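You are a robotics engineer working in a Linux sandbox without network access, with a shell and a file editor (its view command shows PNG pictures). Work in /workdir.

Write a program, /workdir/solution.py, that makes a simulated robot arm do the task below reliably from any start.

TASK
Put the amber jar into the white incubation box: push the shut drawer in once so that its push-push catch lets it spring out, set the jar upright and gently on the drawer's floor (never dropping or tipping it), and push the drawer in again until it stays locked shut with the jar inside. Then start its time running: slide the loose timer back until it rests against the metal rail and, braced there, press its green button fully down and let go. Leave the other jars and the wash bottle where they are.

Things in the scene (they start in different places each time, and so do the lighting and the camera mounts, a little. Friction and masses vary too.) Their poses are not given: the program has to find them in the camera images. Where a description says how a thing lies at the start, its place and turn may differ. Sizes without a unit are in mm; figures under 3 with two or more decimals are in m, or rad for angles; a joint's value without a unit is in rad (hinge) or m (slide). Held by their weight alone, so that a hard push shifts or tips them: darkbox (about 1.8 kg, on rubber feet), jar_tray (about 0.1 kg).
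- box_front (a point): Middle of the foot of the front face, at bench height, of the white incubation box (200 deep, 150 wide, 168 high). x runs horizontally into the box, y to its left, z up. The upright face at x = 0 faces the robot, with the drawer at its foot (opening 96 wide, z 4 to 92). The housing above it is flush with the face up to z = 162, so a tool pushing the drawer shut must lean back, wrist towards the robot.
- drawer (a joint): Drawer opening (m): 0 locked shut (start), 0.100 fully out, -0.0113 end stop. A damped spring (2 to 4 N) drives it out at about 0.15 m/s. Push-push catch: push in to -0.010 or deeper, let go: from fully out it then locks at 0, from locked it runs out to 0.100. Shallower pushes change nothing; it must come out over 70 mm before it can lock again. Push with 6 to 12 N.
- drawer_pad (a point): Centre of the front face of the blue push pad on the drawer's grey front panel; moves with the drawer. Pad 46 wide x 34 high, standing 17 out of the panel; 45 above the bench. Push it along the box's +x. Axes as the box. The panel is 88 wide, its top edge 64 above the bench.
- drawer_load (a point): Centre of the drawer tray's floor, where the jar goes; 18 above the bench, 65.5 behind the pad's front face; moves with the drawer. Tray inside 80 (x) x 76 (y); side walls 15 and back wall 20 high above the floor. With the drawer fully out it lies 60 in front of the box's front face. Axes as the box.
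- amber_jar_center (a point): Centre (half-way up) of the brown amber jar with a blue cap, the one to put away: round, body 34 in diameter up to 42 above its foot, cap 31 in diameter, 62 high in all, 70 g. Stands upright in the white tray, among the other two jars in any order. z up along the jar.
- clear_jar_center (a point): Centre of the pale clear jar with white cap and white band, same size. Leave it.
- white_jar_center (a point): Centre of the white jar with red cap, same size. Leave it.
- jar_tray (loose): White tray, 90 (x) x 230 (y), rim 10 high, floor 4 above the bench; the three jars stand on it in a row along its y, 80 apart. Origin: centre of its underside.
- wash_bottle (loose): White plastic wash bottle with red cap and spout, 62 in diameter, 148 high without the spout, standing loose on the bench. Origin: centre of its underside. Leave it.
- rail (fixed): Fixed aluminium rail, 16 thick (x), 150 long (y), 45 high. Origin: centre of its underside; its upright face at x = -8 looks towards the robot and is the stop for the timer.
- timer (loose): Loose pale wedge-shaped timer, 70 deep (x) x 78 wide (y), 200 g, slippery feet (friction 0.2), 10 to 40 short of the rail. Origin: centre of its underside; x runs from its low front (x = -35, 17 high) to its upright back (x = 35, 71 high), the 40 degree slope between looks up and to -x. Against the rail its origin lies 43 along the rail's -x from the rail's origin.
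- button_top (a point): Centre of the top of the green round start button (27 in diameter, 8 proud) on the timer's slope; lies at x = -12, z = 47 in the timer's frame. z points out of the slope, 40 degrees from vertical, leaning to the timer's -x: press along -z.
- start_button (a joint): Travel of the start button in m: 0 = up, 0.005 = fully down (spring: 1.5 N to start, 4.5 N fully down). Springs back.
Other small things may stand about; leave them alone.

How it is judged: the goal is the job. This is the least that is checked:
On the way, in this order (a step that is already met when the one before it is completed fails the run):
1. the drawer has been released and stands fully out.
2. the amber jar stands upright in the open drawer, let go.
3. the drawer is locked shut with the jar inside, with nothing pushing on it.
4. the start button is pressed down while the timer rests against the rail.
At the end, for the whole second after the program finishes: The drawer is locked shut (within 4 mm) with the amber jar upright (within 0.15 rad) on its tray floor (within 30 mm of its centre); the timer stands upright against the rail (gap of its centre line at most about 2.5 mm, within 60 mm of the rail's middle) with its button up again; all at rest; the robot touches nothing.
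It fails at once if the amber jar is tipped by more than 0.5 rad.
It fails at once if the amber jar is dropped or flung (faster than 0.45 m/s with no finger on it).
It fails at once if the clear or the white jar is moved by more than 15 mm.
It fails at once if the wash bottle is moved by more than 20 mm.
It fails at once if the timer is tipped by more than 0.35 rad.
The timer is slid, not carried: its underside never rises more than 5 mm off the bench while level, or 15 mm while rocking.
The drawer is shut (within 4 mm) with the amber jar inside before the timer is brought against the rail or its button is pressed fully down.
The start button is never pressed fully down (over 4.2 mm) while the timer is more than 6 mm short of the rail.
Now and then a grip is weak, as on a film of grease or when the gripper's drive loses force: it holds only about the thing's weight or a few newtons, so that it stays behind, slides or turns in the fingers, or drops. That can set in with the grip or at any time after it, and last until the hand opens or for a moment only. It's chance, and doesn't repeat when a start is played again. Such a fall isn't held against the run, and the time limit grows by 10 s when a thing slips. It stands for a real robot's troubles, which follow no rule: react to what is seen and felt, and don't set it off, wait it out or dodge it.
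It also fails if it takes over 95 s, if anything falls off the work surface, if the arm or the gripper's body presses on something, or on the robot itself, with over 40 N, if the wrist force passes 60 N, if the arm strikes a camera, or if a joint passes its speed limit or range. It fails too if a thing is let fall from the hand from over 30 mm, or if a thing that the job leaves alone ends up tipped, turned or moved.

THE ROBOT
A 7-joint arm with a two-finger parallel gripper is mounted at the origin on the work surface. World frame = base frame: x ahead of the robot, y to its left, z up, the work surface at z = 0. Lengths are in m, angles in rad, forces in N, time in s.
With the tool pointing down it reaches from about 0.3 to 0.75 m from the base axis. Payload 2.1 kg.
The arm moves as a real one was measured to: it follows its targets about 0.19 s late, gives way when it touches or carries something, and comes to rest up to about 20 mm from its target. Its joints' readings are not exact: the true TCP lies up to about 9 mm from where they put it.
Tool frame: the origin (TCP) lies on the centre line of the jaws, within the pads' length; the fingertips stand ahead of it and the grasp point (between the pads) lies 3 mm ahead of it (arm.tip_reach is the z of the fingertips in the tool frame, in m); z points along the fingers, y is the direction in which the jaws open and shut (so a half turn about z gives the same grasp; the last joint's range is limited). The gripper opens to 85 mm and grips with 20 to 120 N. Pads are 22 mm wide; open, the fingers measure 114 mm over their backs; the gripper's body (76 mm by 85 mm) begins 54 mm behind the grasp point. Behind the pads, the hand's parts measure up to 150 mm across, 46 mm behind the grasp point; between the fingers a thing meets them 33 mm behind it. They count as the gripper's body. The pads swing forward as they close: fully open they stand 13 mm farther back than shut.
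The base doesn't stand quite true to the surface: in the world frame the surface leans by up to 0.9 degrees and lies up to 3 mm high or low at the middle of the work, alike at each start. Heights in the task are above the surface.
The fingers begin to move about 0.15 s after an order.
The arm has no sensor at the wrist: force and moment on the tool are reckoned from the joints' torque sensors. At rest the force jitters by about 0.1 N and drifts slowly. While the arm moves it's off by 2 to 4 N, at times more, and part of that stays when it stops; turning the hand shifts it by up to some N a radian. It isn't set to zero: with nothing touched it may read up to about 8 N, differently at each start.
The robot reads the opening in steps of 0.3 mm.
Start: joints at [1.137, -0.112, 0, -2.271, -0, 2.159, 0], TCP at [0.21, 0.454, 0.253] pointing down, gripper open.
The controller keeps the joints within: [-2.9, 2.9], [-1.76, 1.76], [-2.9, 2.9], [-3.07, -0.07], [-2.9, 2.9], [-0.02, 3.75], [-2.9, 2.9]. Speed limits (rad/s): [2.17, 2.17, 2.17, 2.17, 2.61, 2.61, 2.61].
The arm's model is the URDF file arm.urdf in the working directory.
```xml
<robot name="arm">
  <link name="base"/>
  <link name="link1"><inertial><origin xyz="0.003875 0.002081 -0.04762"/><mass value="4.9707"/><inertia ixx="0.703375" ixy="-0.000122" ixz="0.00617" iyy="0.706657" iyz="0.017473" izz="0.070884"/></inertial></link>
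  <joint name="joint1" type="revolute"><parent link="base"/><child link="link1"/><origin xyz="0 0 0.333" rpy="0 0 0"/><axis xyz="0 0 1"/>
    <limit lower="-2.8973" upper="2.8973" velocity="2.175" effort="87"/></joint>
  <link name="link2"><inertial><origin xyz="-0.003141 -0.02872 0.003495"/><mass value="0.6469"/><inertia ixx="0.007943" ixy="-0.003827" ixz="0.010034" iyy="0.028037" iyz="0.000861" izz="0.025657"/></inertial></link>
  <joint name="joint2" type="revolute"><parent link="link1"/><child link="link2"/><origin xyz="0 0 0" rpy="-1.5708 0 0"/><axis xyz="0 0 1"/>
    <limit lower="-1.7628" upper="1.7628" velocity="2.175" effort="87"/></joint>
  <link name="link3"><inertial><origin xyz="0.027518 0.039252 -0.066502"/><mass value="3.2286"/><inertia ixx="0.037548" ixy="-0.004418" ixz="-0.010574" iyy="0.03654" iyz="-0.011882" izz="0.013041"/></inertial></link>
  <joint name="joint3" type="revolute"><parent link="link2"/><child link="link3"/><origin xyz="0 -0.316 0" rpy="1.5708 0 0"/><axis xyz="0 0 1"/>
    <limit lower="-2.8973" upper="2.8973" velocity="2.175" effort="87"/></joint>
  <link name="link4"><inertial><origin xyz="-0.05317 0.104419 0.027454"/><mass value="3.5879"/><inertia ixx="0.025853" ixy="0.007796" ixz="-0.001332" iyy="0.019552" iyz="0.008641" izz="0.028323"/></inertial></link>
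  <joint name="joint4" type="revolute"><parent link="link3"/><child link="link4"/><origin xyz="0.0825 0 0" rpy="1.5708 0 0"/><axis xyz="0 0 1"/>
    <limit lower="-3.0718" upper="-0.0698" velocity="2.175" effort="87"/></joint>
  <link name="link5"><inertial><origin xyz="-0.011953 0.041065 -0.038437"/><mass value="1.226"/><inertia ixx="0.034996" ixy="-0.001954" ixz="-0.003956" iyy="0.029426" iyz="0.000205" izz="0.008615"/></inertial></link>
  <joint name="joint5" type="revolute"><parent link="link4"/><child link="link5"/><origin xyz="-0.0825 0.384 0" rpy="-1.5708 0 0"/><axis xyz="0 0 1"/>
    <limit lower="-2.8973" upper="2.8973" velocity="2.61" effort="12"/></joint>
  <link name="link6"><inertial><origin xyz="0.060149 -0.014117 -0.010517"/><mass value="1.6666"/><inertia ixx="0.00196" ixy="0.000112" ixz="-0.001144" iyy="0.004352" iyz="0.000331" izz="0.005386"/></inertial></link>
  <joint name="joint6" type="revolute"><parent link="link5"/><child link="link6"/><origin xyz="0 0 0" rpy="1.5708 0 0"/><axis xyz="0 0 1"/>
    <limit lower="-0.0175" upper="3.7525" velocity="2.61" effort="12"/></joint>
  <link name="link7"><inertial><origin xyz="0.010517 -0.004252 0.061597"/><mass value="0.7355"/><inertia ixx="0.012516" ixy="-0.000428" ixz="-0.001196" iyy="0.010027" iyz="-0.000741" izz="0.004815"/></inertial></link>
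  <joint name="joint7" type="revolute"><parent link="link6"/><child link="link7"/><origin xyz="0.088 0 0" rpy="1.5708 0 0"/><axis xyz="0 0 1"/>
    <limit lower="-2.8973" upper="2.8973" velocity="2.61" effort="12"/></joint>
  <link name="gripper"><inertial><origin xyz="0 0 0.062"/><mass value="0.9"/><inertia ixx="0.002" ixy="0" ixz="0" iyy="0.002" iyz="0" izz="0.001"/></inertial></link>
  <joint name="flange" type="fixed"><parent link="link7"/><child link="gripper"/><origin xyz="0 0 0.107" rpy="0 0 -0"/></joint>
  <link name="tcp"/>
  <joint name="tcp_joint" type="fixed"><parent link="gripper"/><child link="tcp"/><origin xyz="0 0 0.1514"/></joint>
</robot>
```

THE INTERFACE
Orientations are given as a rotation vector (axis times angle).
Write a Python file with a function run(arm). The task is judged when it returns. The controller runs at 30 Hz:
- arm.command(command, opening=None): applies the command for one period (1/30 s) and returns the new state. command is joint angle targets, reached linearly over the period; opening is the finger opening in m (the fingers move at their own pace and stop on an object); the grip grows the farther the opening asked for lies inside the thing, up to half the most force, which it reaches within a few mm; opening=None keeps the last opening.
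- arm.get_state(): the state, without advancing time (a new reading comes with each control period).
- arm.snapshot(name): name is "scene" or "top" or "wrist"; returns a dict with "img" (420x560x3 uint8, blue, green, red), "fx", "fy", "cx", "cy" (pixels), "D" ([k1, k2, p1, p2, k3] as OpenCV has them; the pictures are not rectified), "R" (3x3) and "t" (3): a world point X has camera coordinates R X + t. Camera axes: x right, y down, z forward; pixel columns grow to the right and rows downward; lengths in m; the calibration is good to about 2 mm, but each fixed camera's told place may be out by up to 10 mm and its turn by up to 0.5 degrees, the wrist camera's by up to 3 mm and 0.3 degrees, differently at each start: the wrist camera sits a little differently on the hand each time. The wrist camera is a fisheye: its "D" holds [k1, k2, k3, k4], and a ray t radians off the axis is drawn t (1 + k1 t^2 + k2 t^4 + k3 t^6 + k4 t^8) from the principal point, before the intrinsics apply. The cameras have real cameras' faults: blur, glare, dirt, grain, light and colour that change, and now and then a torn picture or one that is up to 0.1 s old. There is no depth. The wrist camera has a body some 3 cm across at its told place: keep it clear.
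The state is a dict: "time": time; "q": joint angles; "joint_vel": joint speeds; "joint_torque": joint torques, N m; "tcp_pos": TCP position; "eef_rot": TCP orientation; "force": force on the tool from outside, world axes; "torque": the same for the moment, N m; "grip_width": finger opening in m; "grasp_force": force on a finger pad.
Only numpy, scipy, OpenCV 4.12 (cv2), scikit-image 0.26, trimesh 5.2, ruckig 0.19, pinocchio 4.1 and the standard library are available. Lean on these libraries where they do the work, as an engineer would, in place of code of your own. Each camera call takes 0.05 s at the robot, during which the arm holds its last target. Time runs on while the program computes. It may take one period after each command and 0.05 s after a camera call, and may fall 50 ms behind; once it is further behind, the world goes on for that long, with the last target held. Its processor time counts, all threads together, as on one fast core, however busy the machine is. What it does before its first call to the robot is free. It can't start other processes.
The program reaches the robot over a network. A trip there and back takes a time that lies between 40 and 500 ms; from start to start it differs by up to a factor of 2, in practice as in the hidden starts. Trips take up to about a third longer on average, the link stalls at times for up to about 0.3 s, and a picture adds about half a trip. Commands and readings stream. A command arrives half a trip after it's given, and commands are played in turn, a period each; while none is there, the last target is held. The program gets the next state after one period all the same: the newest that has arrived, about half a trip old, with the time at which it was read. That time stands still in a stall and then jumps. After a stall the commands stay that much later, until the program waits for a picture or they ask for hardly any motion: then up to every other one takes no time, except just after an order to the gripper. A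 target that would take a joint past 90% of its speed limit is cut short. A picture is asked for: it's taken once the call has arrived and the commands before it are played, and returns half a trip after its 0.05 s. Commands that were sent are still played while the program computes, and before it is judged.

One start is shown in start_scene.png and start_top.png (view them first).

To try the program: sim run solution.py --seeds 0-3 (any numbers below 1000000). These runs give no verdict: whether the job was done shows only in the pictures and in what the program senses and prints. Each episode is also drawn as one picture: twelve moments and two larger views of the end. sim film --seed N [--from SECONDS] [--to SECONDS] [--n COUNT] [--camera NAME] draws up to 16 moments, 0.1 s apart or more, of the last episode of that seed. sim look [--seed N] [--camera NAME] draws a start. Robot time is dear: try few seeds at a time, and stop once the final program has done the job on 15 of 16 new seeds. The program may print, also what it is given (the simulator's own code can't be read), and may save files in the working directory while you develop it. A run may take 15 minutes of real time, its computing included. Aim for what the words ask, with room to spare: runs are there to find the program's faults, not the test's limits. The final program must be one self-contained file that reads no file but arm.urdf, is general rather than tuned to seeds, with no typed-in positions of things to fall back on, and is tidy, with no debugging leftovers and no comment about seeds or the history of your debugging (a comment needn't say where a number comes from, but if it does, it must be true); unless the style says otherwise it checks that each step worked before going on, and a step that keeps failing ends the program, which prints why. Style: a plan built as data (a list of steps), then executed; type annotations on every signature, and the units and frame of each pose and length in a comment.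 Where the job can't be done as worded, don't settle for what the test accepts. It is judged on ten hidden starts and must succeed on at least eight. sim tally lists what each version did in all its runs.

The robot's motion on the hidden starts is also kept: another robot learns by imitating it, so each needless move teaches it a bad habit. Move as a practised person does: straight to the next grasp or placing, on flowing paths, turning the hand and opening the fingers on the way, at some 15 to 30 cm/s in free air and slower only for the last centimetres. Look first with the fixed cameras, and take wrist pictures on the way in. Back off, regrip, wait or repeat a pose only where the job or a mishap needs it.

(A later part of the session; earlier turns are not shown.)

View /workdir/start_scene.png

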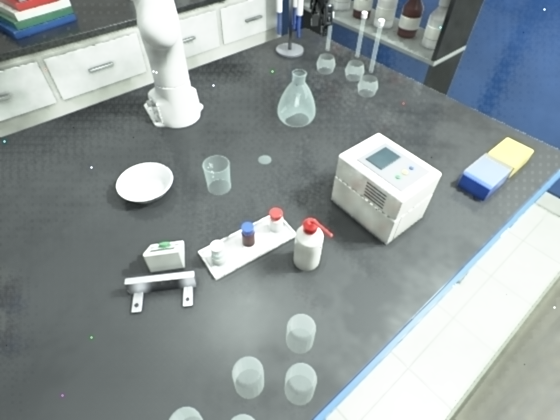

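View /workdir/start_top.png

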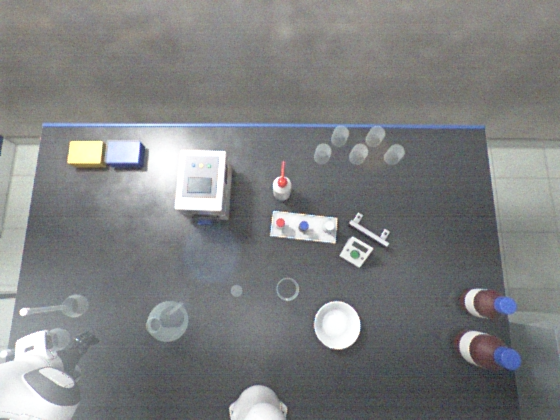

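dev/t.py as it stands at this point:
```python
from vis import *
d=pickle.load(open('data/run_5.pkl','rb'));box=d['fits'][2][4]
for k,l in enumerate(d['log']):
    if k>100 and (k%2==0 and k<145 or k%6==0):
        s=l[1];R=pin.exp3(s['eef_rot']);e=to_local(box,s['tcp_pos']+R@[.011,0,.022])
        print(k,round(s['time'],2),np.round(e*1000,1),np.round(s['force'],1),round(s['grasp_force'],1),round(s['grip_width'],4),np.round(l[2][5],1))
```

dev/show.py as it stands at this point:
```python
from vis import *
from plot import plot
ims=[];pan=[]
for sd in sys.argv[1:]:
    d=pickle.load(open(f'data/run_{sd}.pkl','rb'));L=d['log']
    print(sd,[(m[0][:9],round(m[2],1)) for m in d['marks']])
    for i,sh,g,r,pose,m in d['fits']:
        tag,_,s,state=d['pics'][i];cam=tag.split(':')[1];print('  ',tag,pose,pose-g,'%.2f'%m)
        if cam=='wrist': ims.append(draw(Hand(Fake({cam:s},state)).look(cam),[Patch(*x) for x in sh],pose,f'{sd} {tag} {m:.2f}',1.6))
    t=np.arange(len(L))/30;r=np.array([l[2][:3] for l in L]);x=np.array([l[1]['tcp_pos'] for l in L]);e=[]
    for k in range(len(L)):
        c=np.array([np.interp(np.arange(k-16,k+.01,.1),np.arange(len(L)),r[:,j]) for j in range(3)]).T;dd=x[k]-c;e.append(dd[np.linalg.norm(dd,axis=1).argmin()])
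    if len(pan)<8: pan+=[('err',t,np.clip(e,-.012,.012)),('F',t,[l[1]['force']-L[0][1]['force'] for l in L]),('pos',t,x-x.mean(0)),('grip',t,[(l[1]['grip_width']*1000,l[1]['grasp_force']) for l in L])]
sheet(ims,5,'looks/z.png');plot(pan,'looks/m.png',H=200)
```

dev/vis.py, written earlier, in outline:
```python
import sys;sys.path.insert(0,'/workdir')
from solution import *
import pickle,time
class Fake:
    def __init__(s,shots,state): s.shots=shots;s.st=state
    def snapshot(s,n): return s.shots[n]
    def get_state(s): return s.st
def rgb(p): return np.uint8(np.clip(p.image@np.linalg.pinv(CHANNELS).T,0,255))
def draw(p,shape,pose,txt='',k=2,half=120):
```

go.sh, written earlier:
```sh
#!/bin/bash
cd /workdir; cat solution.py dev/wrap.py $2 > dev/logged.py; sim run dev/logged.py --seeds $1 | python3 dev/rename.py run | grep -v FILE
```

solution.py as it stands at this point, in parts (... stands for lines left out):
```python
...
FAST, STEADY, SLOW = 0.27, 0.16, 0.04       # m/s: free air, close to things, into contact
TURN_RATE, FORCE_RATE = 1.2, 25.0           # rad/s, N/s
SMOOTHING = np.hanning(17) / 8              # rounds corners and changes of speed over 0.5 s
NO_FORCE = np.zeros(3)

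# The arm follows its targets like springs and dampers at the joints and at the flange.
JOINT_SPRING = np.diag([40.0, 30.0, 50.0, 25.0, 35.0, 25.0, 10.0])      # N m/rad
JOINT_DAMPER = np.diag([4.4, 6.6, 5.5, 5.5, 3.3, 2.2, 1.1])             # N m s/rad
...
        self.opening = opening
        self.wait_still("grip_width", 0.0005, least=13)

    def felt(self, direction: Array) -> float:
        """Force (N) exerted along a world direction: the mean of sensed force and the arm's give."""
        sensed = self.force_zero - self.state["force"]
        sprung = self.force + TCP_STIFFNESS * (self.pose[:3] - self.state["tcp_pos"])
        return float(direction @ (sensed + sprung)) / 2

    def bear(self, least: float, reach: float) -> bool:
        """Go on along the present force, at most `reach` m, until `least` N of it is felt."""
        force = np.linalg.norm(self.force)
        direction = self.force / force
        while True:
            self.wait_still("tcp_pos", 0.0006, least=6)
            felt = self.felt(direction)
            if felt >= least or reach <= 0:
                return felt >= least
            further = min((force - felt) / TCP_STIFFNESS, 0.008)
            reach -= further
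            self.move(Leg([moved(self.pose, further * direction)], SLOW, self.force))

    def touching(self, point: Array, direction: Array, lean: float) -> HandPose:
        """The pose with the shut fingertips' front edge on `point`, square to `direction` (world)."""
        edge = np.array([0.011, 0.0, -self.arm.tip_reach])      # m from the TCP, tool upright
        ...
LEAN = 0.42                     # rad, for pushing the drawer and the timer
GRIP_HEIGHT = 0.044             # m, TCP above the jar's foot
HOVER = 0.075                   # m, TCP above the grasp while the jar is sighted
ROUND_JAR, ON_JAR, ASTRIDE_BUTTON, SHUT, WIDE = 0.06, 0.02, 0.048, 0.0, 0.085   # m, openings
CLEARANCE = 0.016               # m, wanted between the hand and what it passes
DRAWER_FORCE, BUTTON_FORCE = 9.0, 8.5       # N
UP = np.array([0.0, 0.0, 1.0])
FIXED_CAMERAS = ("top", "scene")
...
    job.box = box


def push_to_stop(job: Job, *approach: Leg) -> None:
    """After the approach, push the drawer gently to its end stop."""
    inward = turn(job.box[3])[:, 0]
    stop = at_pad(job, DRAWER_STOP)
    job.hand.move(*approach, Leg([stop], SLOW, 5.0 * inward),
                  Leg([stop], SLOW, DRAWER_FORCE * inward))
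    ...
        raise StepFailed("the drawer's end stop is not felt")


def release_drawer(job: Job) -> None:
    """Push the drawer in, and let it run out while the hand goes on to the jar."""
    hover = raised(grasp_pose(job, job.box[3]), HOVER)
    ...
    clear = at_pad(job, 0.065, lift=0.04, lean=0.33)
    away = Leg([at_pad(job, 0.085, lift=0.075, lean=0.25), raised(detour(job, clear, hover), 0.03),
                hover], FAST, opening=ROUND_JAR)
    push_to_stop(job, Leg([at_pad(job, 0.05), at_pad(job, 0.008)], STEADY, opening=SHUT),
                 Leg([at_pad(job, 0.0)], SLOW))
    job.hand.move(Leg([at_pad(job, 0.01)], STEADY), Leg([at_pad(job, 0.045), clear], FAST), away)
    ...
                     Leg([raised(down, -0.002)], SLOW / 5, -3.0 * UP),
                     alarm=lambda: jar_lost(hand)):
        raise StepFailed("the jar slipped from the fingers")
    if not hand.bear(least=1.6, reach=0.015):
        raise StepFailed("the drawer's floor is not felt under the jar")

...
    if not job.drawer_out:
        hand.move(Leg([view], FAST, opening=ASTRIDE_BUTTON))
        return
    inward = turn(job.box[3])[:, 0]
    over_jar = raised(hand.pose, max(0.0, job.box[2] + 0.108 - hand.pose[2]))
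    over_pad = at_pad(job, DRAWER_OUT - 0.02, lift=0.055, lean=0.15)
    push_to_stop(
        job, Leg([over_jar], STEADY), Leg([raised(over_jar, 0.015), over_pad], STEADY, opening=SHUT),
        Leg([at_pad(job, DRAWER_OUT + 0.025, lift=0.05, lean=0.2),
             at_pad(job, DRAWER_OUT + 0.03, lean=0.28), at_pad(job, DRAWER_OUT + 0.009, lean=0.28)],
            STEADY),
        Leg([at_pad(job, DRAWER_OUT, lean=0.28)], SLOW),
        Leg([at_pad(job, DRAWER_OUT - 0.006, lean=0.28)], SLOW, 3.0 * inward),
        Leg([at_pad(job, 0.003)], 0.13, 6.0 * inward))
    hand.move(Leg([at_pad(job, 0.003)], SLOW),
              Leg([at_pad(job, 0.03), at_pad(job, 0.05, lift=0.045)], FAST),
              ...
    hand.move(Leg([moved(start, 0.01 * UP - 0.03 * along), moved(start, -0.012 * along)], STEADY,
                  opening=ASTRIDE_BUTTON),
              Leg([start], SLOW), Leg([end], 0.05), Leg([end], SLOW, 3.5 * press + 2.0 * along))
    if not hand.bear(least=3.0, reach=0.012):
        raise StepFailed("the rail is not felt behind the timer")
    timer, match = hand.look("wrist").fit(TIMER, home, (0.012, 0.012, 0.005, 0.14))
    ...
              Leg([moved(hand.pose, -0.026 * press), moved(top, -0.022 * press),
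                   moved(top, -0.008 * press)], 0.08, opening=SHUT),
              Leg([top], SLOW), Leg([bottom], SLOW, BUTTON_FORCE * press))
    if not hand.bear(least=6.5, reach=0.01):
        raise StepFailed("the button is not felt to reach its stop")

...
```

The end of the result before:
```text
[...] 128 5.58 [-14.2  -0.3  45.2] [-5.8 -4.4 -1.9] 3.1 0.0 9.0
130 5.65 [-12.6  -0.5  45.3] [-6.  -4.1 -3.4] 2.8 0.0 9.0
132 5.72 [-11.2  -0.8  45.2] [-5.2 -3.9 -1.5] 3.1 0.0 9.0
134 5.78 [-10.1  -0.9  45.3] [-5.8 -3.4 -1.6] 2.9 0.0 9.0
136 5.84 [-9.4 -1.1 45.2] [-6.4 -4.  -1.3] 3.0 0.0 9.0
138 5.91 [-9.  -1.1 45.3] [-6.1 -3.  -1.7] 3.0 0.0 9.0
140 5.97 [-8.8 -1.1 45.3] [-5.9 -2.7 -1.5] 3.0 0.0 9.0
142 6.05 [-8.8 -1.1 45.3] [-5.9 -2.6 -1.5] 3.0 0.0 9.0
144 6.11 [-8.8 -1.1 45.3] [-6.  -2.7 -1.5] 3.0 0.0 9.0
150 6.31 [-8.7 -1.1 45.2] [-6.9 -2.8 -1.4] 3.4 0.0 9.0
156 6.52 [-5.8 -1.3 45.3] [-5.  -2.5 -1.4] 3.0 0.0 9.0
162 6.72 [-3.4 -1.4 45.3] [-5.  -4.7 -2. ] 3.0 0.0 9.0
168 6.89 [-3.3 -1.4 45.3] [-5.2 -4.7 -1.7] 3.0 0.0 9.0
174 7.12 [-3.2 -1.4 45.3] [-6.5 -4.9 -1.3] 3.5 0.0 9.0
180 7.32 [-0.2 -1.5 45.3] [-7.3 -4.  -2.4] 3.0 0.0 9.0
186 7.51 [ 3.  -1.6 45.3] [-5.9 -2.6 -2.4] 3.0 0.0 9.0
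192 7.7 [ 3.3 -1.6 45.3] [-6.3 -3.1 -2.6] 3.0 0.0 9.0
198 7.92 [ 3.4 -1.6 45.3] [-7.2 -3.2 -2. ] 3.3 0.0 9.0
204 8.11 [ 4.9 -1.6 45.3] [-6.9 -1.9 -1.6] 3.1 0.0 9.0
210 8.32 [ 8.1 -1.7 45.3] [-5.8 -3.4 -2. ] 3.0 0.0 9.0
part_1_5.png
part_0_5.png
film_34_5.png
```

View /workdir/pics/part_0_5.png

View /workdir/pics/part_1_5.png

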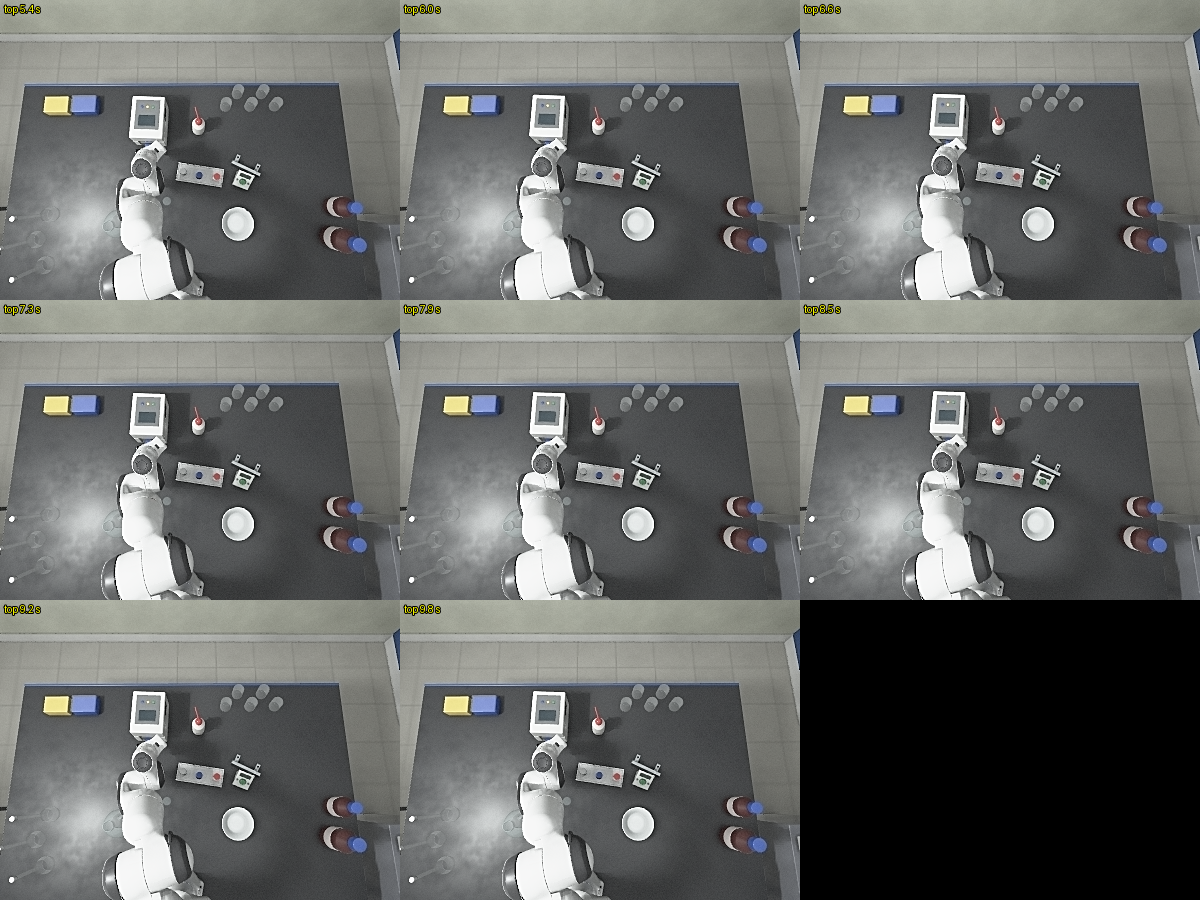

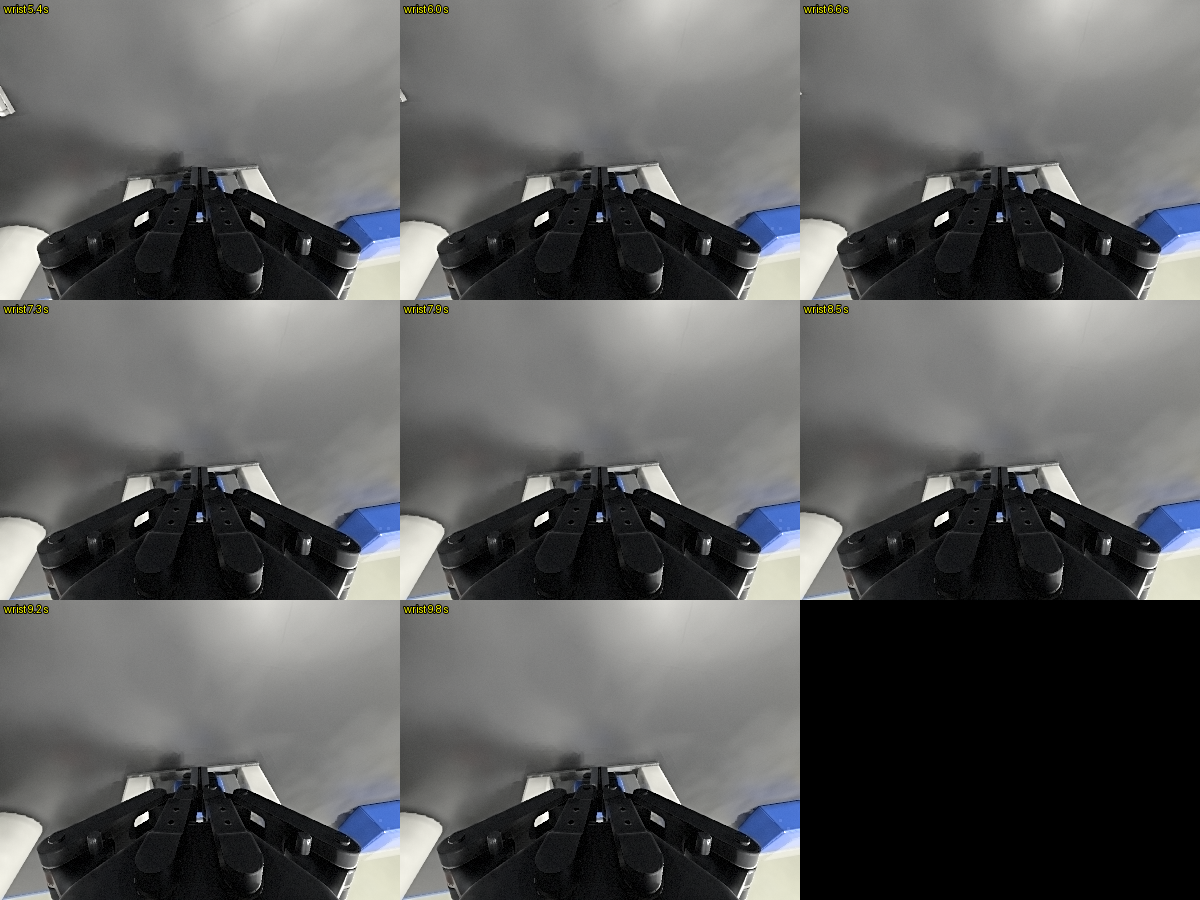

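```bash
cd /workdir; cat > dev/ed.py <<'E'
s=open('/workdir/solution.py').read()
def rep(a,b):
    global s
    assert s.count(a)==1,(s.count(a),a)
    s=s.replace(a,b)
def sect(a,b,new):
    global s
    i=s.index(a);j=s.index(b,i) if b else len(s);s=s[:i]+new+s[j:]
def save(): open('/workdir/solution.py','w').write(s)
E
cat > dev/t.py <<'E'
from ed import *
sect('    def felt(','    def touching(','''    def felt(self, direction: Array) -> float:
        """The force (N) exerted along a direction in the world frame, by all means of telling."""
        by_joints = self.force_zero - self.state["force"]
        by_give = self.force + TCP_STIFFNESS * (self.pose[:3] - self.state["tcp_pos"])
        by_pads = [] if self.opening == ON_JAR else [2 * self.state["grasp_force"]]
        return float(np.median([direction @ by_joints, direction @ by_give, *by_pads]))

    def bear(self, direction: Array, least: float, reach: float) -> bool:
        """Go on along a world direction, at most `reach` m, until `least` N is felt at rest."""
        while True:
            self.wait_still("tcp_pos", 0.0006, least=5)
            felt = self.felt(direction)
            if felt >= least or reach < 0.002:
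                return felt >= least
            further = min((direction @ self.force - felt) / TCP_STIFFNESS, reach)
            reach -= further
            self.move(Leg([moved(self.pose, further * direction)], SLOW, self.force))

''')
rep('''ROUND_JAR, ON_JAR, ASTRIDE_BUTTON, SHUT, WIDE = 0.06, 0.02, 0.048, 0.0, 0.085   # m, openings
''','')
rep('''NO_FORCE = np.zeros(3)
''','''NO_FORCE = np.zeros(3)
WIDE, ROUND_JAR, ASTRIDE_BUTTON, ON_JAR, SHUT = 0.085, 0.06, 0.048, 0.02, 0.0   # m, openings
''')
rep('= 9.0, 8.5 ','= 7.2, 8.5 ')
sect('def push_to_stop','def release_drawer','''def on_pad(job: Job, force: float) -> Array:
    """A push of `force` N into the box, in world axes, slanted down so that its feet hold."""
    return force * turn(job.box[3]) @ (1.0, 0.0, -0.5)


def push_to_stop(job: Job, *approach: Leg) -> None:
    """After the approach, push the drawer gently to its end stop."""
    hand, inward = job.hand, turn(job.box[3])[:, 0]
    stop = at_pad(job, DRAWER_STOP)
    hand.move(*approach, Leg([stop], SLOW, on_pad(job, DRAWER_FORCE)))
    # A box on slick feet yields before the force is reached, so the cameras have the last word.
    if hand.bear(inward, least=6.0, reach=0.004):
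        job.box = shifted(job.box, (inward @ (hand.state["tcp_pos"] - stop[:3]), 0.0, 0.0))


''')
rep('at_pad(job, 0.05), at_pad(job, 0.008)]','at_pad(job, 0.05), at_pad(job, 0.011)]')
rep('DRAWER_OUT + 0.009','DRAWER_OUT + 0.013')
rep('''    inward = turn(job.box[3])[:, 0]
    over_jar''','    over_jar')
rep('3.0 * inward','on_pad(job, 2.5)');rep('6.0 * inward','on_pad(job, 6.0)')
rep('bear(least=1.6','bear(-UP, least=1.6');rep('bear(least=3.0','bear(along, least=2.5');rep('bear(least=6.5','bear(press, least=6.5')
save()
E
python3 dev/t.py; sed -i "s/,'err',/,'pad %.1f'%(2*s.state['grasp_force']),'err',/" dev/wrap.py; dev/go.sh 4-5; python3 dev/show.py 4 5
```

View /workdir/looks/m.png

View /workdir/looks/z.png

```text
seed 4: ran (15.06 s, 0.4 s of it while the program computed)
  peaks (forces smoothed over 0.04 s; joint_speed as a share of its limit): {'wrist_N': 10.41, 'joint_speed': 0.4}
  printed:
       felt release the  9.3 sensed 10.1 pad 9.3 err [-2.6 -0.2  0.8]
       felt carry the ja 4.2 sensed 4.6 pad 119.8 err [-0.1  0.8  1.7]
    Could not let the jar go (try 1): the jar is not seen standing in the drawer.
    Giving up.
seed 5: ran (27.62 s, 0.39 s of it while the program computed)
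  peaks (forces smoothed over 0.04 s; joint_speed as a share of its limit): {'wrist_N': 13.23, 'joint_speed': 0.44}
  printed:
       felt release the  7.5 sensed 7.5 pad 7.8 err [-0.1 -0.4 -0.6]
       felt carry the ja 3.6 sensed 4.3 pad 59.6 err [-0.3  0.7 -0.3]
       felt lock the dra 8.7 sensed 11.7 pad 8.7 err [ 0.5 -1.1  0.6]
       felt slide the ti 7.5 sensed 7.8 pad 7.5 err [-0.9  0.8 -0.7]
       felt press the st 12.5 sensed 12.5 pad 13.3 err [ 1.9 -0.7 -1.3]
    Done: the jar is locked in the box and the timer is started.
seed 4 drawn, picture: /workdir/pics/film_36_4.png
seed 5 drawn, picture: /workdir/pics/film_36_5.png
2 run
4 [('find the ', 0.0), ('sight the', 0.4), ('release t', 3.2), ('sight the', 8.0), ('grip the ', 8.2), ('carry the', 9.8), ('let the j', 12.8)]
   find the things:scene [ 0.5749 -0.4144 -0.     -0.5701] [-0.0011  0.0016 -0.      0.0299] 0.76
   find the things:scene [ 0.5269 -0.3669 -0.     -0.6015] [ 0.0092  0.0108  0.     -0.0313] 0.99
   sight the box:wrist [ 0.6927  0.1993 -0.0018 -0.0904] [ 0.0187  0.0033 -0.0018  0.0096] 0.70
   sight the jar:wrist [ 0.5921 -0.0652  0.0006 -0.0001] [ 0.0017 -0.0002 -0.0034 -0.0001] 0.94
   let the jar go:wrist [ 0.6281  0.2056  0.016  -0.0901] [ 0.0008  0.0004 -0.0003  0.0002] 0.26
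5 [('find the ', 0.0), ('sight the', 0.5), ('release t', 3.4), ('sight the', 8.0), ('grip the ', 8.2), ('carry the', 10.1), ('let the j', 13.1), ('lock the ', 14.0), ('sight the', 20.5), ('slide the', 20.8), ('press the', 23.0), ('let the b', 25.0)]
   find the things:scene [ 0.5233 -0.3069 -0.     -0.4422] [-0.0007  0.0051 -0.     -0.0222] 0.82
   find the things:scene [ 0.4675 -0.2894 -0.     -0.4099] [ 0.0057 -0.0117  0.      0.0323] 1.00
   sight the box:wrist [ 0.6604  0.1601 -0.0002 -0.0438] [ 0.0084  0.0081 -0.0002  0.0062] 0.60
   sight the jar:wrist [ 0.5004 -0.0821  0.001  -0.    ] [ 0.0011 -0.0003 -0.003  -0.    ] 0.84
   let the jar go:wrist [ 0.5958  0.1639  0.0171 -0.0434] [-0.0016  0.0011 -0.0007  0.0004] 0.60
   sight the timer:wrist [ 0.4738 -0.2955  0.0023 -0.3885] [ 0.0043 -0.0081  0.0023  0.0214] 0.95
   slide the timer to the rail:wrist [ 0.4847 -0.3007  0.0031 -0.4854] [-0.0021  0.0021  0.0008 -0.0432] 0.69
```

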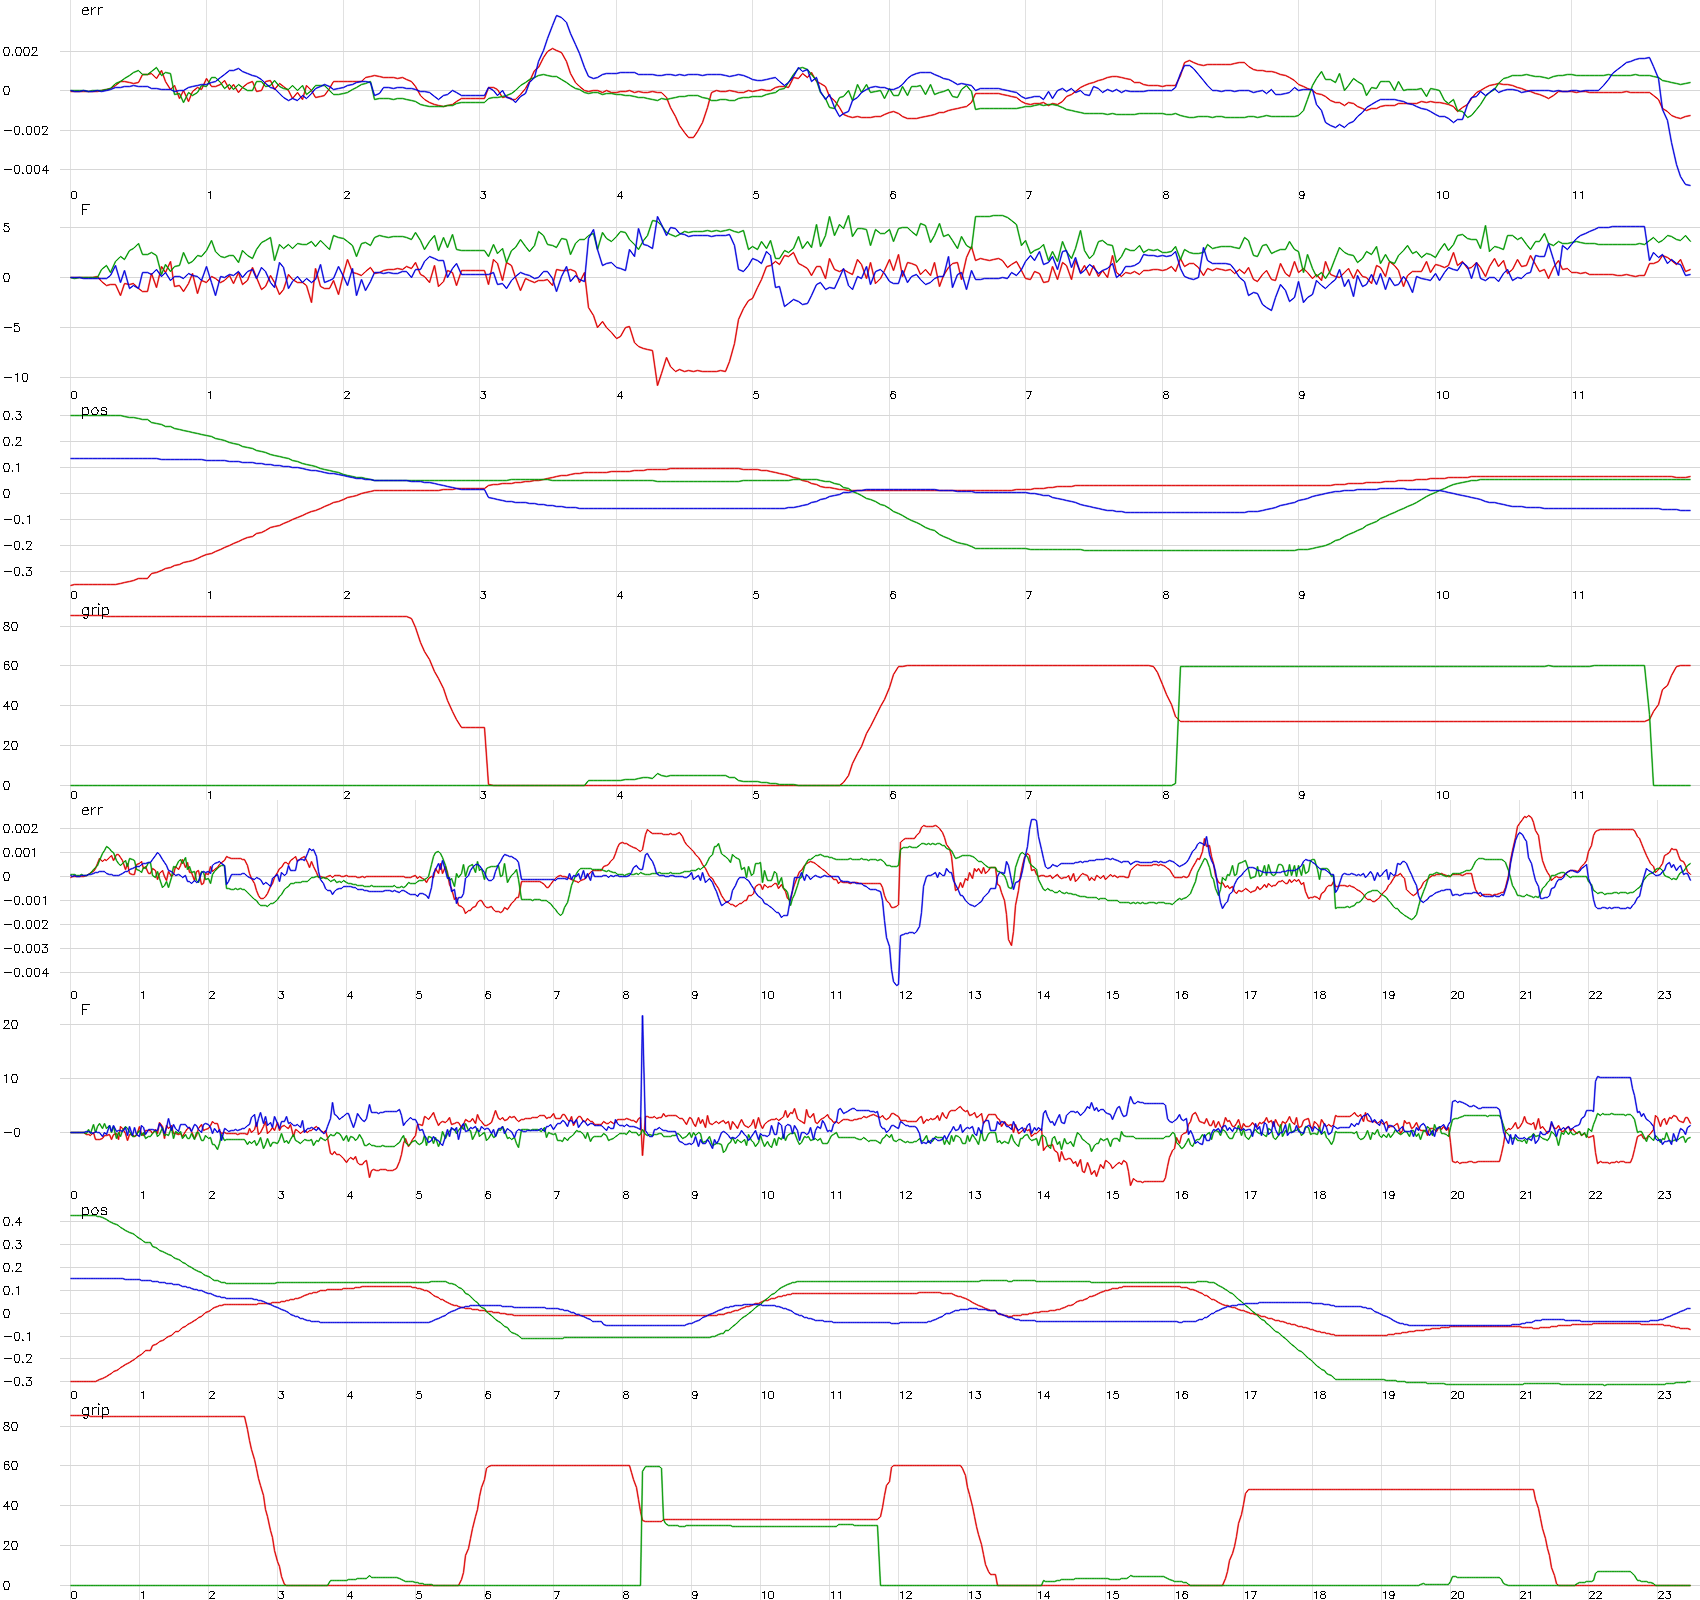

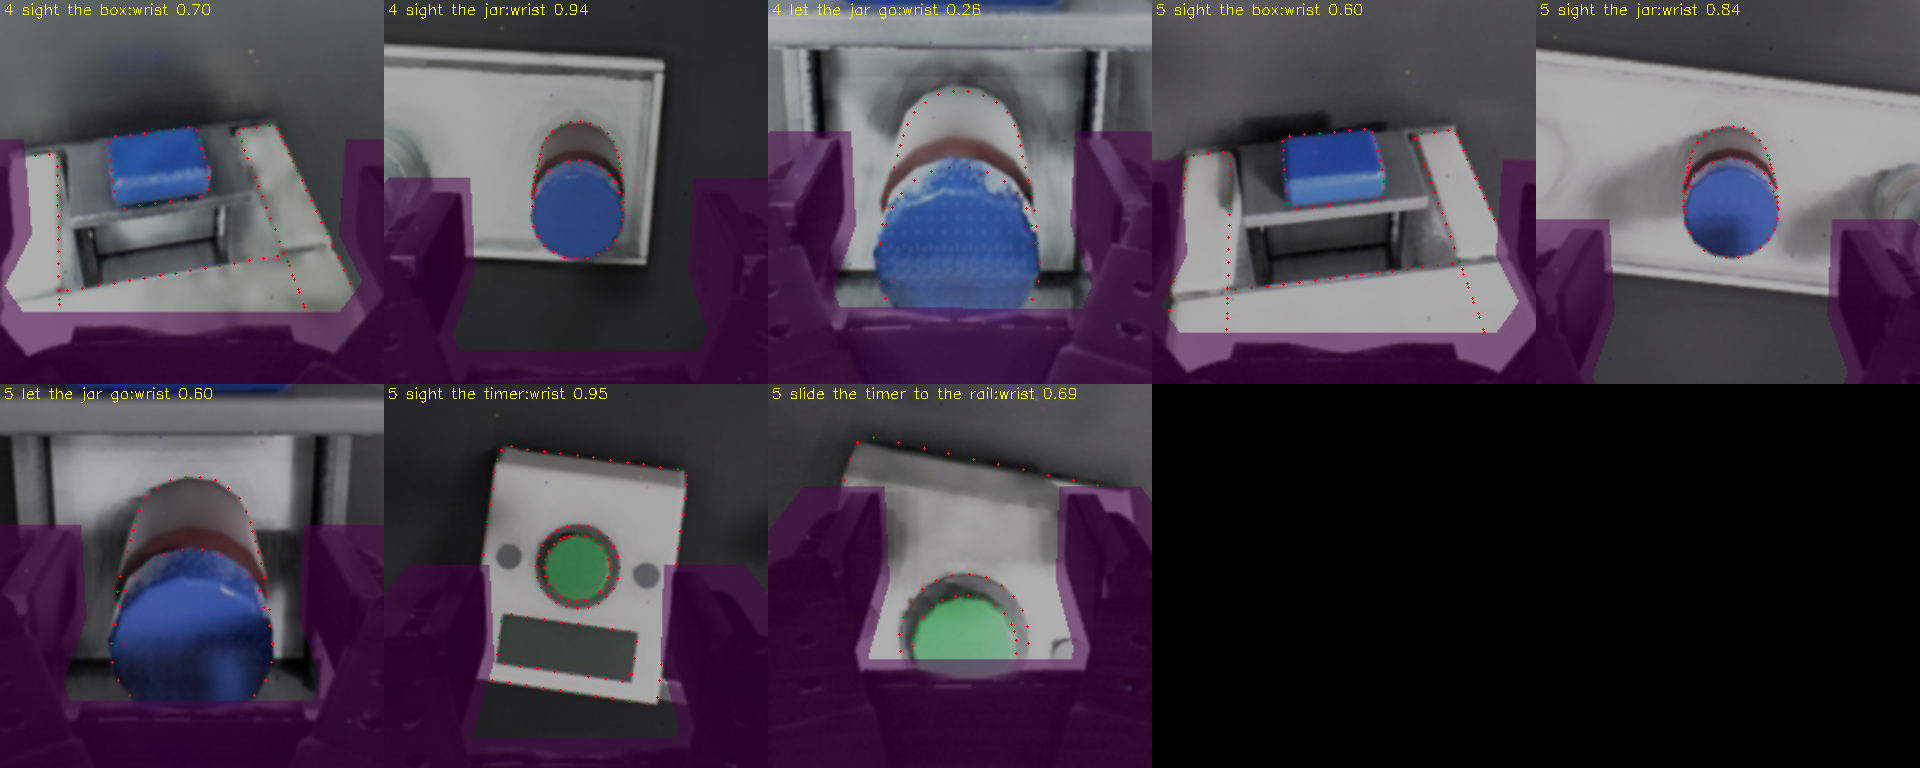

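View /workdir/pics/film_36_5.png

```bash
cd /workdir; cat > dev/t.py <<'E'
from vis import *
d=pickle.load(open('data/run_5.pkl','rb'));T=d['fits'][-1][4];mk={m[0]:m[1] for m in d['marks']}
for k,l in enumerate(d['log']):
    s=l[1];R=pin.exp3(s['eef_rot'])
    if 243<k<264: print(k,s['grip_width'],s['grasp_force'],s['force'],s['tcp_pos'])
    if k>mk['slide the timer to the rail']+15 and k%2==0:
        e=(to_local(T,s['tcp_pos']+R@[.011,0,.022])-BUTTON_TOP)@SLOPE_AXES
        print(k,round(s['time'],2),np.round(e*1000,1),np.round(s['force'],1),round(s['grasp_force'],1),round(s['grip_width'],4),np.round(l[2][5:],1))
E
python3 dev/t.py
```

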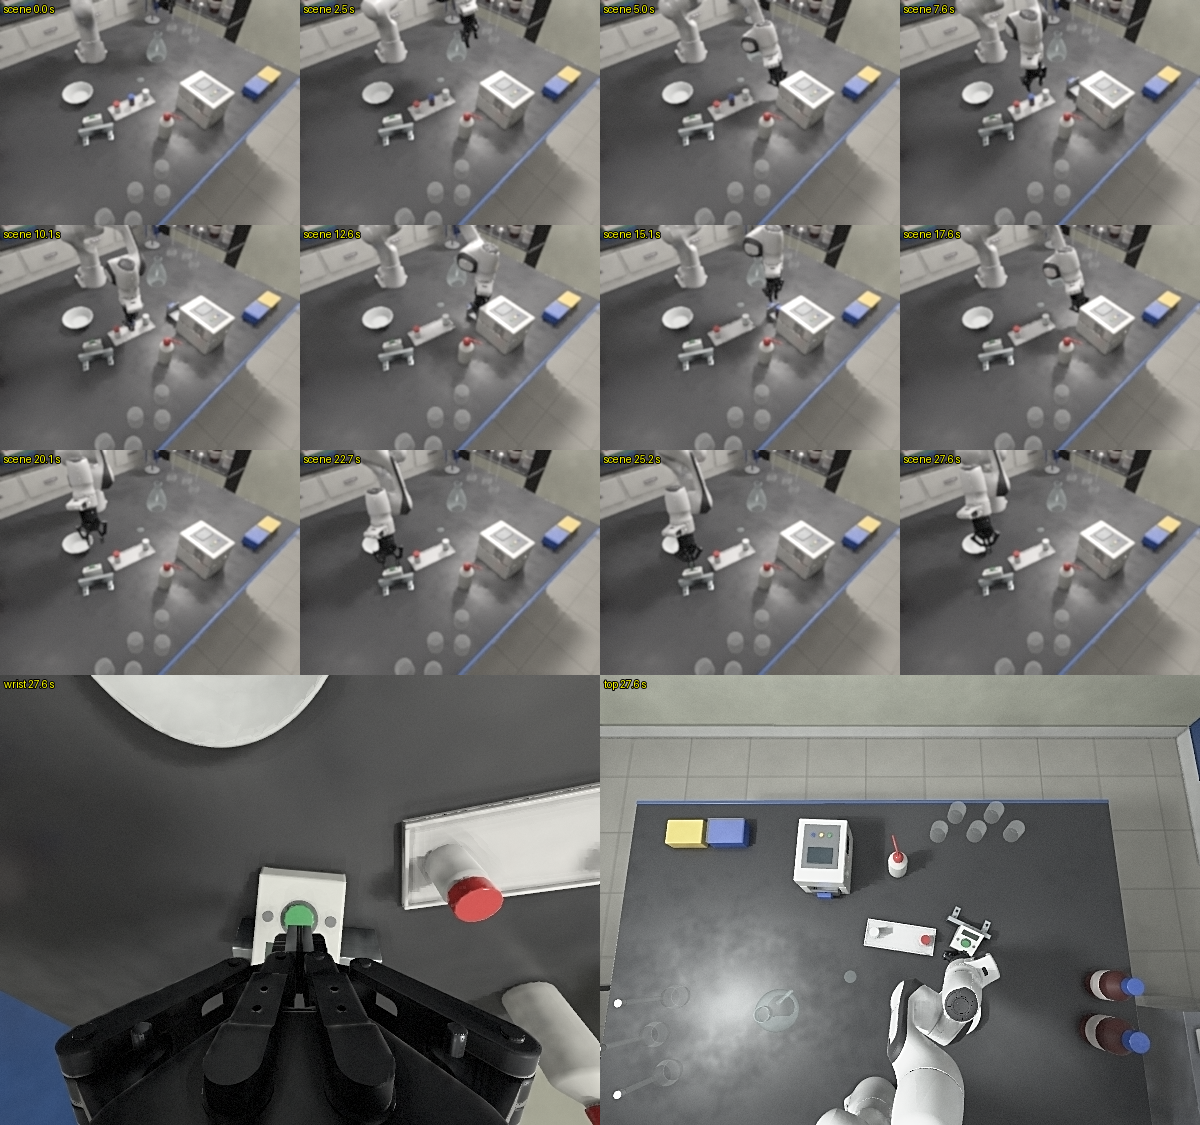

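```text
244 0.056603999999999995 0.0 [ 2.0938 -2.3576  0.2985] [ 0.5016 -0.082   0.0456]
245 0.053105999999999993 0.0 [ 1.9843 -2.5054  0.4512] [ 0.5015 -0.0821  0.0455]
246 0.049289999999999994 0.0 [ 1.628  -2.4366  0.2585] [ 0.5015 -0.082   0.0455]
247 0.042929999999999996 0.0 [ 2.4029 -2.899  -0.019 ] [ 0.5014 -0.082   0.0454]
248 0.036888 0.0 [ 2.5415 -2.8069 -0.1902] [ 0.5014 -0.082   0.0453]
249 0.032436 57.018136473793675 [-4.439  -1.8818 21.0549] [ 0.5015 -0.082   0.0453]
250 0.032118 59.41969368759601 [ 2.8548 -2.7726 -0.2947] [ 0.5021 -0.082   0.0459]
251 0.032118 59.435786519097746 [ 2.8346 -2.9569 -0.9688] [ 0.5023 -0.0821  0.046 ]
252 0.032118 59.44066795113031 [ 2.55   -2.7269 -1.4573] [ 0.5022 -0.0821  0.0458]
253 0.032118 59.44179418795102 [ 2.5398 -3.0418 -1.5478] [ 0.5022 -0.082   0.0457]
254 0.032118 59.61691071734094 [ 2.7826 -2.8399 -0.2286] [ 0.5022 -0.082   0.0456]
255 0.032118 59.63655084153288 [ 2.404  -2.7154 -0.2373] [ 0.5022 -0.082   0.0456]
256 0.032118 59.648889918025816 [ 2.5953 -2.6368  0.2255] [ 0.5022 -0.082   0.0456]
257 0.032118 58.81066742178518 [ 2.523  -2.6925 -0.26  ] [ 0.5021 -0.082   0.0456]
258 0.032754 33.111179787665606 [ 3.2996 -3.087  -0.4147] [ 0.5021 -0.082   0.0455]
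259 0.032754 30.859704673386922 [ 2.8544 -3.1483 -0.4539] [ 0.5021 -0.082   0.0455]
260 0.032754 30.158043599221855 [ 2.9758 -3.21   -0.5326] [ 0.5021 -0.082   0.0455]
261 0.032754 29.891363529022783 [ 2.9582 -3.1594 -0.6186] [ 0.5021 -0.082   0.0455]
262 0.032754 29.794213108252734 [ 2.873  -3.0351 -0.6115] [ 0.5021 -0.082   0.0455]
263 0.032754 29.77278711972758 [ 2.8835 -2.9788 -0.6186] [ 0.5021 -0.082   0.0455]
566 21.32 [-5.9 -0.5 67.8] [ 1.9 -2.3  1. ] 0.0 0.048 [0. 0. 0.]
568 21.39 [-12.   -1.2  60. ] [ 1.4 -1.8  0.9] 0.0 0.048 [0. 0. 0.]
570 21.47 [-18.2  -1.9  51. ] [ 1.6 -3.3  1.7] 0.0 0.048 [0. 0. 0.]
572 21.52 [-22.2  -2.4  44.5] [ 1.9 -3.4 -0.6] 0.0 0.048 [0. 0. 0.]
574 21.59 [-27.8  -3.1  34.4] [ 1.  -3.3  0.6] 0.0 0.048 [0. 0. 0.]
576 21.67 [-31.8  -3.6  24.1] [ 1.3 -1.9 -0.3] 0.0 0.048 [0. 0. 0.]
578 21.73 [-33.7  -4.   15.7] [-0.4 -2.7 -0. ] 0.0 0.048 [0. 0. 0.]
580 21.79 [-34.3  -4.3   9.6] [ 2.  -2.3 -0.5] 0.0 0.048 [0. 0. 0.]
582 21.87 [-33.8  -4.7   3.9] [ 1.7 -3.2 -0.5] 0.0 0.048 [0. 0. 0.]
584 21.92 [-32.6  -4.6   1.4] [ 0.7 -2.1 -1.5] 0.0 0.048 [0. 0. 0.]
586 22.0 [-30.7  -3.9  -1.4] [ 0.8 -2.7 -0.4] 0.0 0.048 [ 0. -0. -0.]
588 22.07 [-29.3  -3.1  -3. ] [ 0.2 -2.   0.9] 0.6 0.048 [ 0. -0. -0.]
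590 22.12 [-27.6  -2.5  -4.3] [-0.8 -1.3 -0.7] 0.2 0.048 [ 0.2 -0.1 -0.2]
592 22.19 [-25.6  -2.1  -5.8] [ 0.5 -2.9 -0.4] 0.2 0.048 [ 0.6 -0.3 -0.5]
594 22.27 [-23.1  -1.9  -7.7] [ 0.  -1.8 -0. ] 0.1 0.048 [ 1.3 -0.6 -0.9]
596 22.33 [-21.   -1.8  -9.4] [ 0.4 -2.5  0.4] 0.1 0.048 [ 2.1 -1.  -1.5]
598 22.4 [-19.2  -1.8 -10.9] [ 0.2 -2.8 -0.3] 0.1 0.048 [ 2.9 -1.4 -2. ]
600 22.47 [-17.8  -1.8 -12. ] [-2.1 -1.4  1.2] 1.6 0.048 [ 3.4 -1.6 -2.4]
602 22.53 [-17.9  -1.6 -12.2] [-5.8  0.3  5.1] 4.1 0.048 [ 3.7 -1.8 -2.6]
604 22.6 [-17.9  -1.6 -12.3] [-5.9  0.3  5. ] 3.9 0.048 [ 3.8 -1.8 -2.7]
606 22.67 [-17.8  -1.5 -12.3] [-5.7  0.7  4.7] 3.9 0.048 [ 3.8 -1.8 -2.7]
608 22.73 [-17.7  -1.4 -12.3] [-5.6  0.7  4.1] 3.8 0.048 [ 3.8 -1.8 -2.7]
610 22.8 [-17.7  -1.4 -12.3] [-5.8  0.8  4.3] 3.8 0.048 [ 3.8 -1.8 -2.7]
612 23.11 [-17.7  -1.4 -12.3] [-5.5  0.7  3.8] 3.7 0.048 [ 3.8 -1.8 -2.7]
614 23.18 [-17.7  -1.4 -12.3] [-5.6  0.7  3.8] 3.7 0.048 [ 3.8 -1.8 -2.6]
616 23.25 [-17.7  -1.4 -12.3] [-5.5  0.6  3.9] 3.7 0.048 [ 3.6 -1.7 -2.5]
618 23.32 [-17.7  -1.4 -12.3] [-5.6  0.7  3.9] 3.7 0.048 [ 3.2 -1.5 -2.2]
620 23.38 [-17.7  -1.4 -12.3] [-5.6  0.7  4. ] 3.7 0.048 [ 2.5 -1.2 -1.8]
622 23.44 [-17.6  -1.4 -12.2] [-4.1  0.1  1.6] 2.5 0.048 [ 1.7 -0.8 -1.2]
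624 23.52 [-17.2  -1.4 -11.7] [ 0.  -2.3 -1.7] 0.0 0.048 [ 1.  -0.5 -0.7]
626 23.58 [-15.5  -1.4 -10.9] [ 0.3 -3.4 -1.1] 0.0 0.048 [ 0.4 -0.2 -0.3]
628 23.64 [-14.   -1.5  -9.5] [ 1.7 -3.3 -1.1] 0.0 0.048 [ 0.1 -0.1 -0.1]
630 23.71 [-13.2  -1.4  -6.8] [ 0.8 -4.  -1.8] 0.0 0.048 [ 0. -0. -0.]
632 23.77 [-12.9  -1.3  -3. ] [ 2.8 -3.6 -1.7] 0.0 0.048 [0. 0. 0.]
634 23.85 [-12.1  -1.1   1.9] [ 1.4 -3.3 -1.9] 0.0 0.048 [0. 0. 0.]
636 23.91 [-10.7  -1.1   5.6] [ 1.6 -2.7 -1.1] 0.0 0.048 [0. 0. 0.]
638 23.98 [-7.7 -1.1  9.3] [ 2.3 -3.1 -2. ] 0.0 0.0385 [0. 0. 0.]
640 24.05 [-4.7 -0.9 11.1] [ 0.9 -3.6 -1.1] 0.0 0.0286 [ 0. -0. -0.]
642 24.12 [-1.8 -0.6 11. ] [-0.3 -3.9 -0.6] 0.0 0.0184 [ 0.1 -0.  -0.1]
644 24.18 [ 0.5 -0.3  9.6] [ 1.4 -2.2  1.3] 0.0 0.0086 [ 0.3 -0.2 -0.4]
646 24.24 [ 1.9 -0.   7.6] [ 0.6 -3.3 -1.5] 0.0 0.0006 [ 0.8 -0.4 -1. ]
648 24.32 [2.6 0.1 4.9] [ 0.  -2.3 -0.2] 0.0 0.0 [ 1.4 -0.7 -1.9]
650 24.38 [3.1 0.2 2.6] [ 0.6 -2.1 -0.2] 0.0 0.0 [ 2.2 -1.2 -3. ]
652 24.45 [3.3 0.1 0.5] [ 0.1 -2.1 -0.2] 0.0 0.0 [ 3.  -1.6 -4.1]
654 24.5 [ 3.3  0.1 -0.9] [ 0.  -2.8  0.4] 0.0 0.0 [ 3.8 -2.  -5.1]
656 24.58 [ 3.3  0.2 -3. ] [ 0.  -2.2  0.8] 1.1 0.0 [ 4.3 -2.3 -5.8]
658 24.64 [ 3.7  0.3 -4.2] [-0.3 -2.5  2.3] 1.4 0.0 [ 4.6 -2.5 -6.3]
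660 24.72 [ 3.7  0.3 -5.7] [-1.2 -1.8  3.4] 1.8 -0.0 [ 4.8 -2.5 -6.5]
662 24.78 [ 3.7  0.3 -6.9] [-0.8 -1.   3.1] 2.2 -0.0 [ 4.8 -2.5 -6.5]
664 24.84 [ 3.7  0.3 -7.3] [-5.9  1.2  9.6] 6.6 -0.0 [ 4.8 -2.5 -6.5]
666 24.92 [ 3.7  0.3 -7.3] [-5.7  1.   9.4] 6.6 -0.0 [ 4.8 -2.5 -6.5]
668 24.97 [ 3.7  0.3 -7.3] [-5.7  1.   9.5] 6.6 -0.0 [ 4.8 -2.5 -6.5]
670 25.05 [ 3.7  0.3 -7.3] [-5.7  1.   9.5] 6.6 -0.0 [ 4.8 -2.5 -6.5]
672 25.11 [ 3.7  0.3 -7.3] [-5.6  0.9  9.5] 6.6 -0.0 [ 4.7 -2.5 -6.4]
674 25.18 [ 3.7  0.4 -7.3] [-5.6  0.9  9.5] 6.6 -0.0 [ 4.5 -2.4 -6.1]
676 25.25 [ 3.7  0.4 -7.3] [-5.7  0.8  9.5] 6.6 -0.0 [ 4.1 -2.1 -5.5]
678 25.29 [ 3.7  0.4 -7.3] [-5.8  0.9  9.4] 6.6 -0.0 [ 3.4 -1.8 -4.6]
680 25.36 [ 3.8  0.4 -7.2] [-3.3  0.1  6.1] 4.6 -0.0 [ 2.6 -1.4 -3.5]
682 25.43 [ 3.7  0.4 -6.7] [-0.7 -2.3  3.1] 2.1 -0.0 [ 1.8 -0.9 -2.4]
684 25.52 [ 3.8  0.4 -5.8] [-1.4 -3.1  2.8] 1.8 -0.0 [ 1.1 -0.6 -1.4]
686 25.58 [ 3.8  0.4 -4.4] [-0.8 -3.   1.5] 1.4 0.0 [ 0.5 -0.3 -0.7]
688 25.64 [ 3.9  0.5 -2.6] [ 0.3 -3.9  0.4] 0.9 -0.0 [ 0.2 -0.1 -0.3]
690 25.71 [4.5 0.6 0.4] [ 2.6 -3.4 -2.2] 0.0 0.0 [ 0.  -0.  -0.1]
692 25.77 [6.  0.8 4.2] [ 2.  -3.6 -2.9] 0.0 0.0 [ 0. -0. -0.]
694 25.85 [ 9.   1.  12.4] [ 1.3 -2.4 -2.4] 0.0 0.0 [0. 0. 0.]
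696 25.92 [11.7  1.3 21.3] [ 2.3 -4.2 -3. ] 0.0 0.0 [0. 0. 0.]
698 25.98 [14.5  1.6 31.5] [ 2.8 -3.7 -2.5] 0.0 0.0 [0. 0. 0.]
700 26.05 [17.   2.  41.6] [ 1.8 -3.3  0.1] 0.0 0.0 [0. 0. 0.]
702 26.1 [18.5  2.2 48.3] [ 2.6 -4.3 -1. ] 0.0 0.0 [0. 0. 0.]
704 26.17 [20.   2.5 55.4] [ 1.6 -3.3  0.5] 0.0 0.0 [0. 0. 0.]
```

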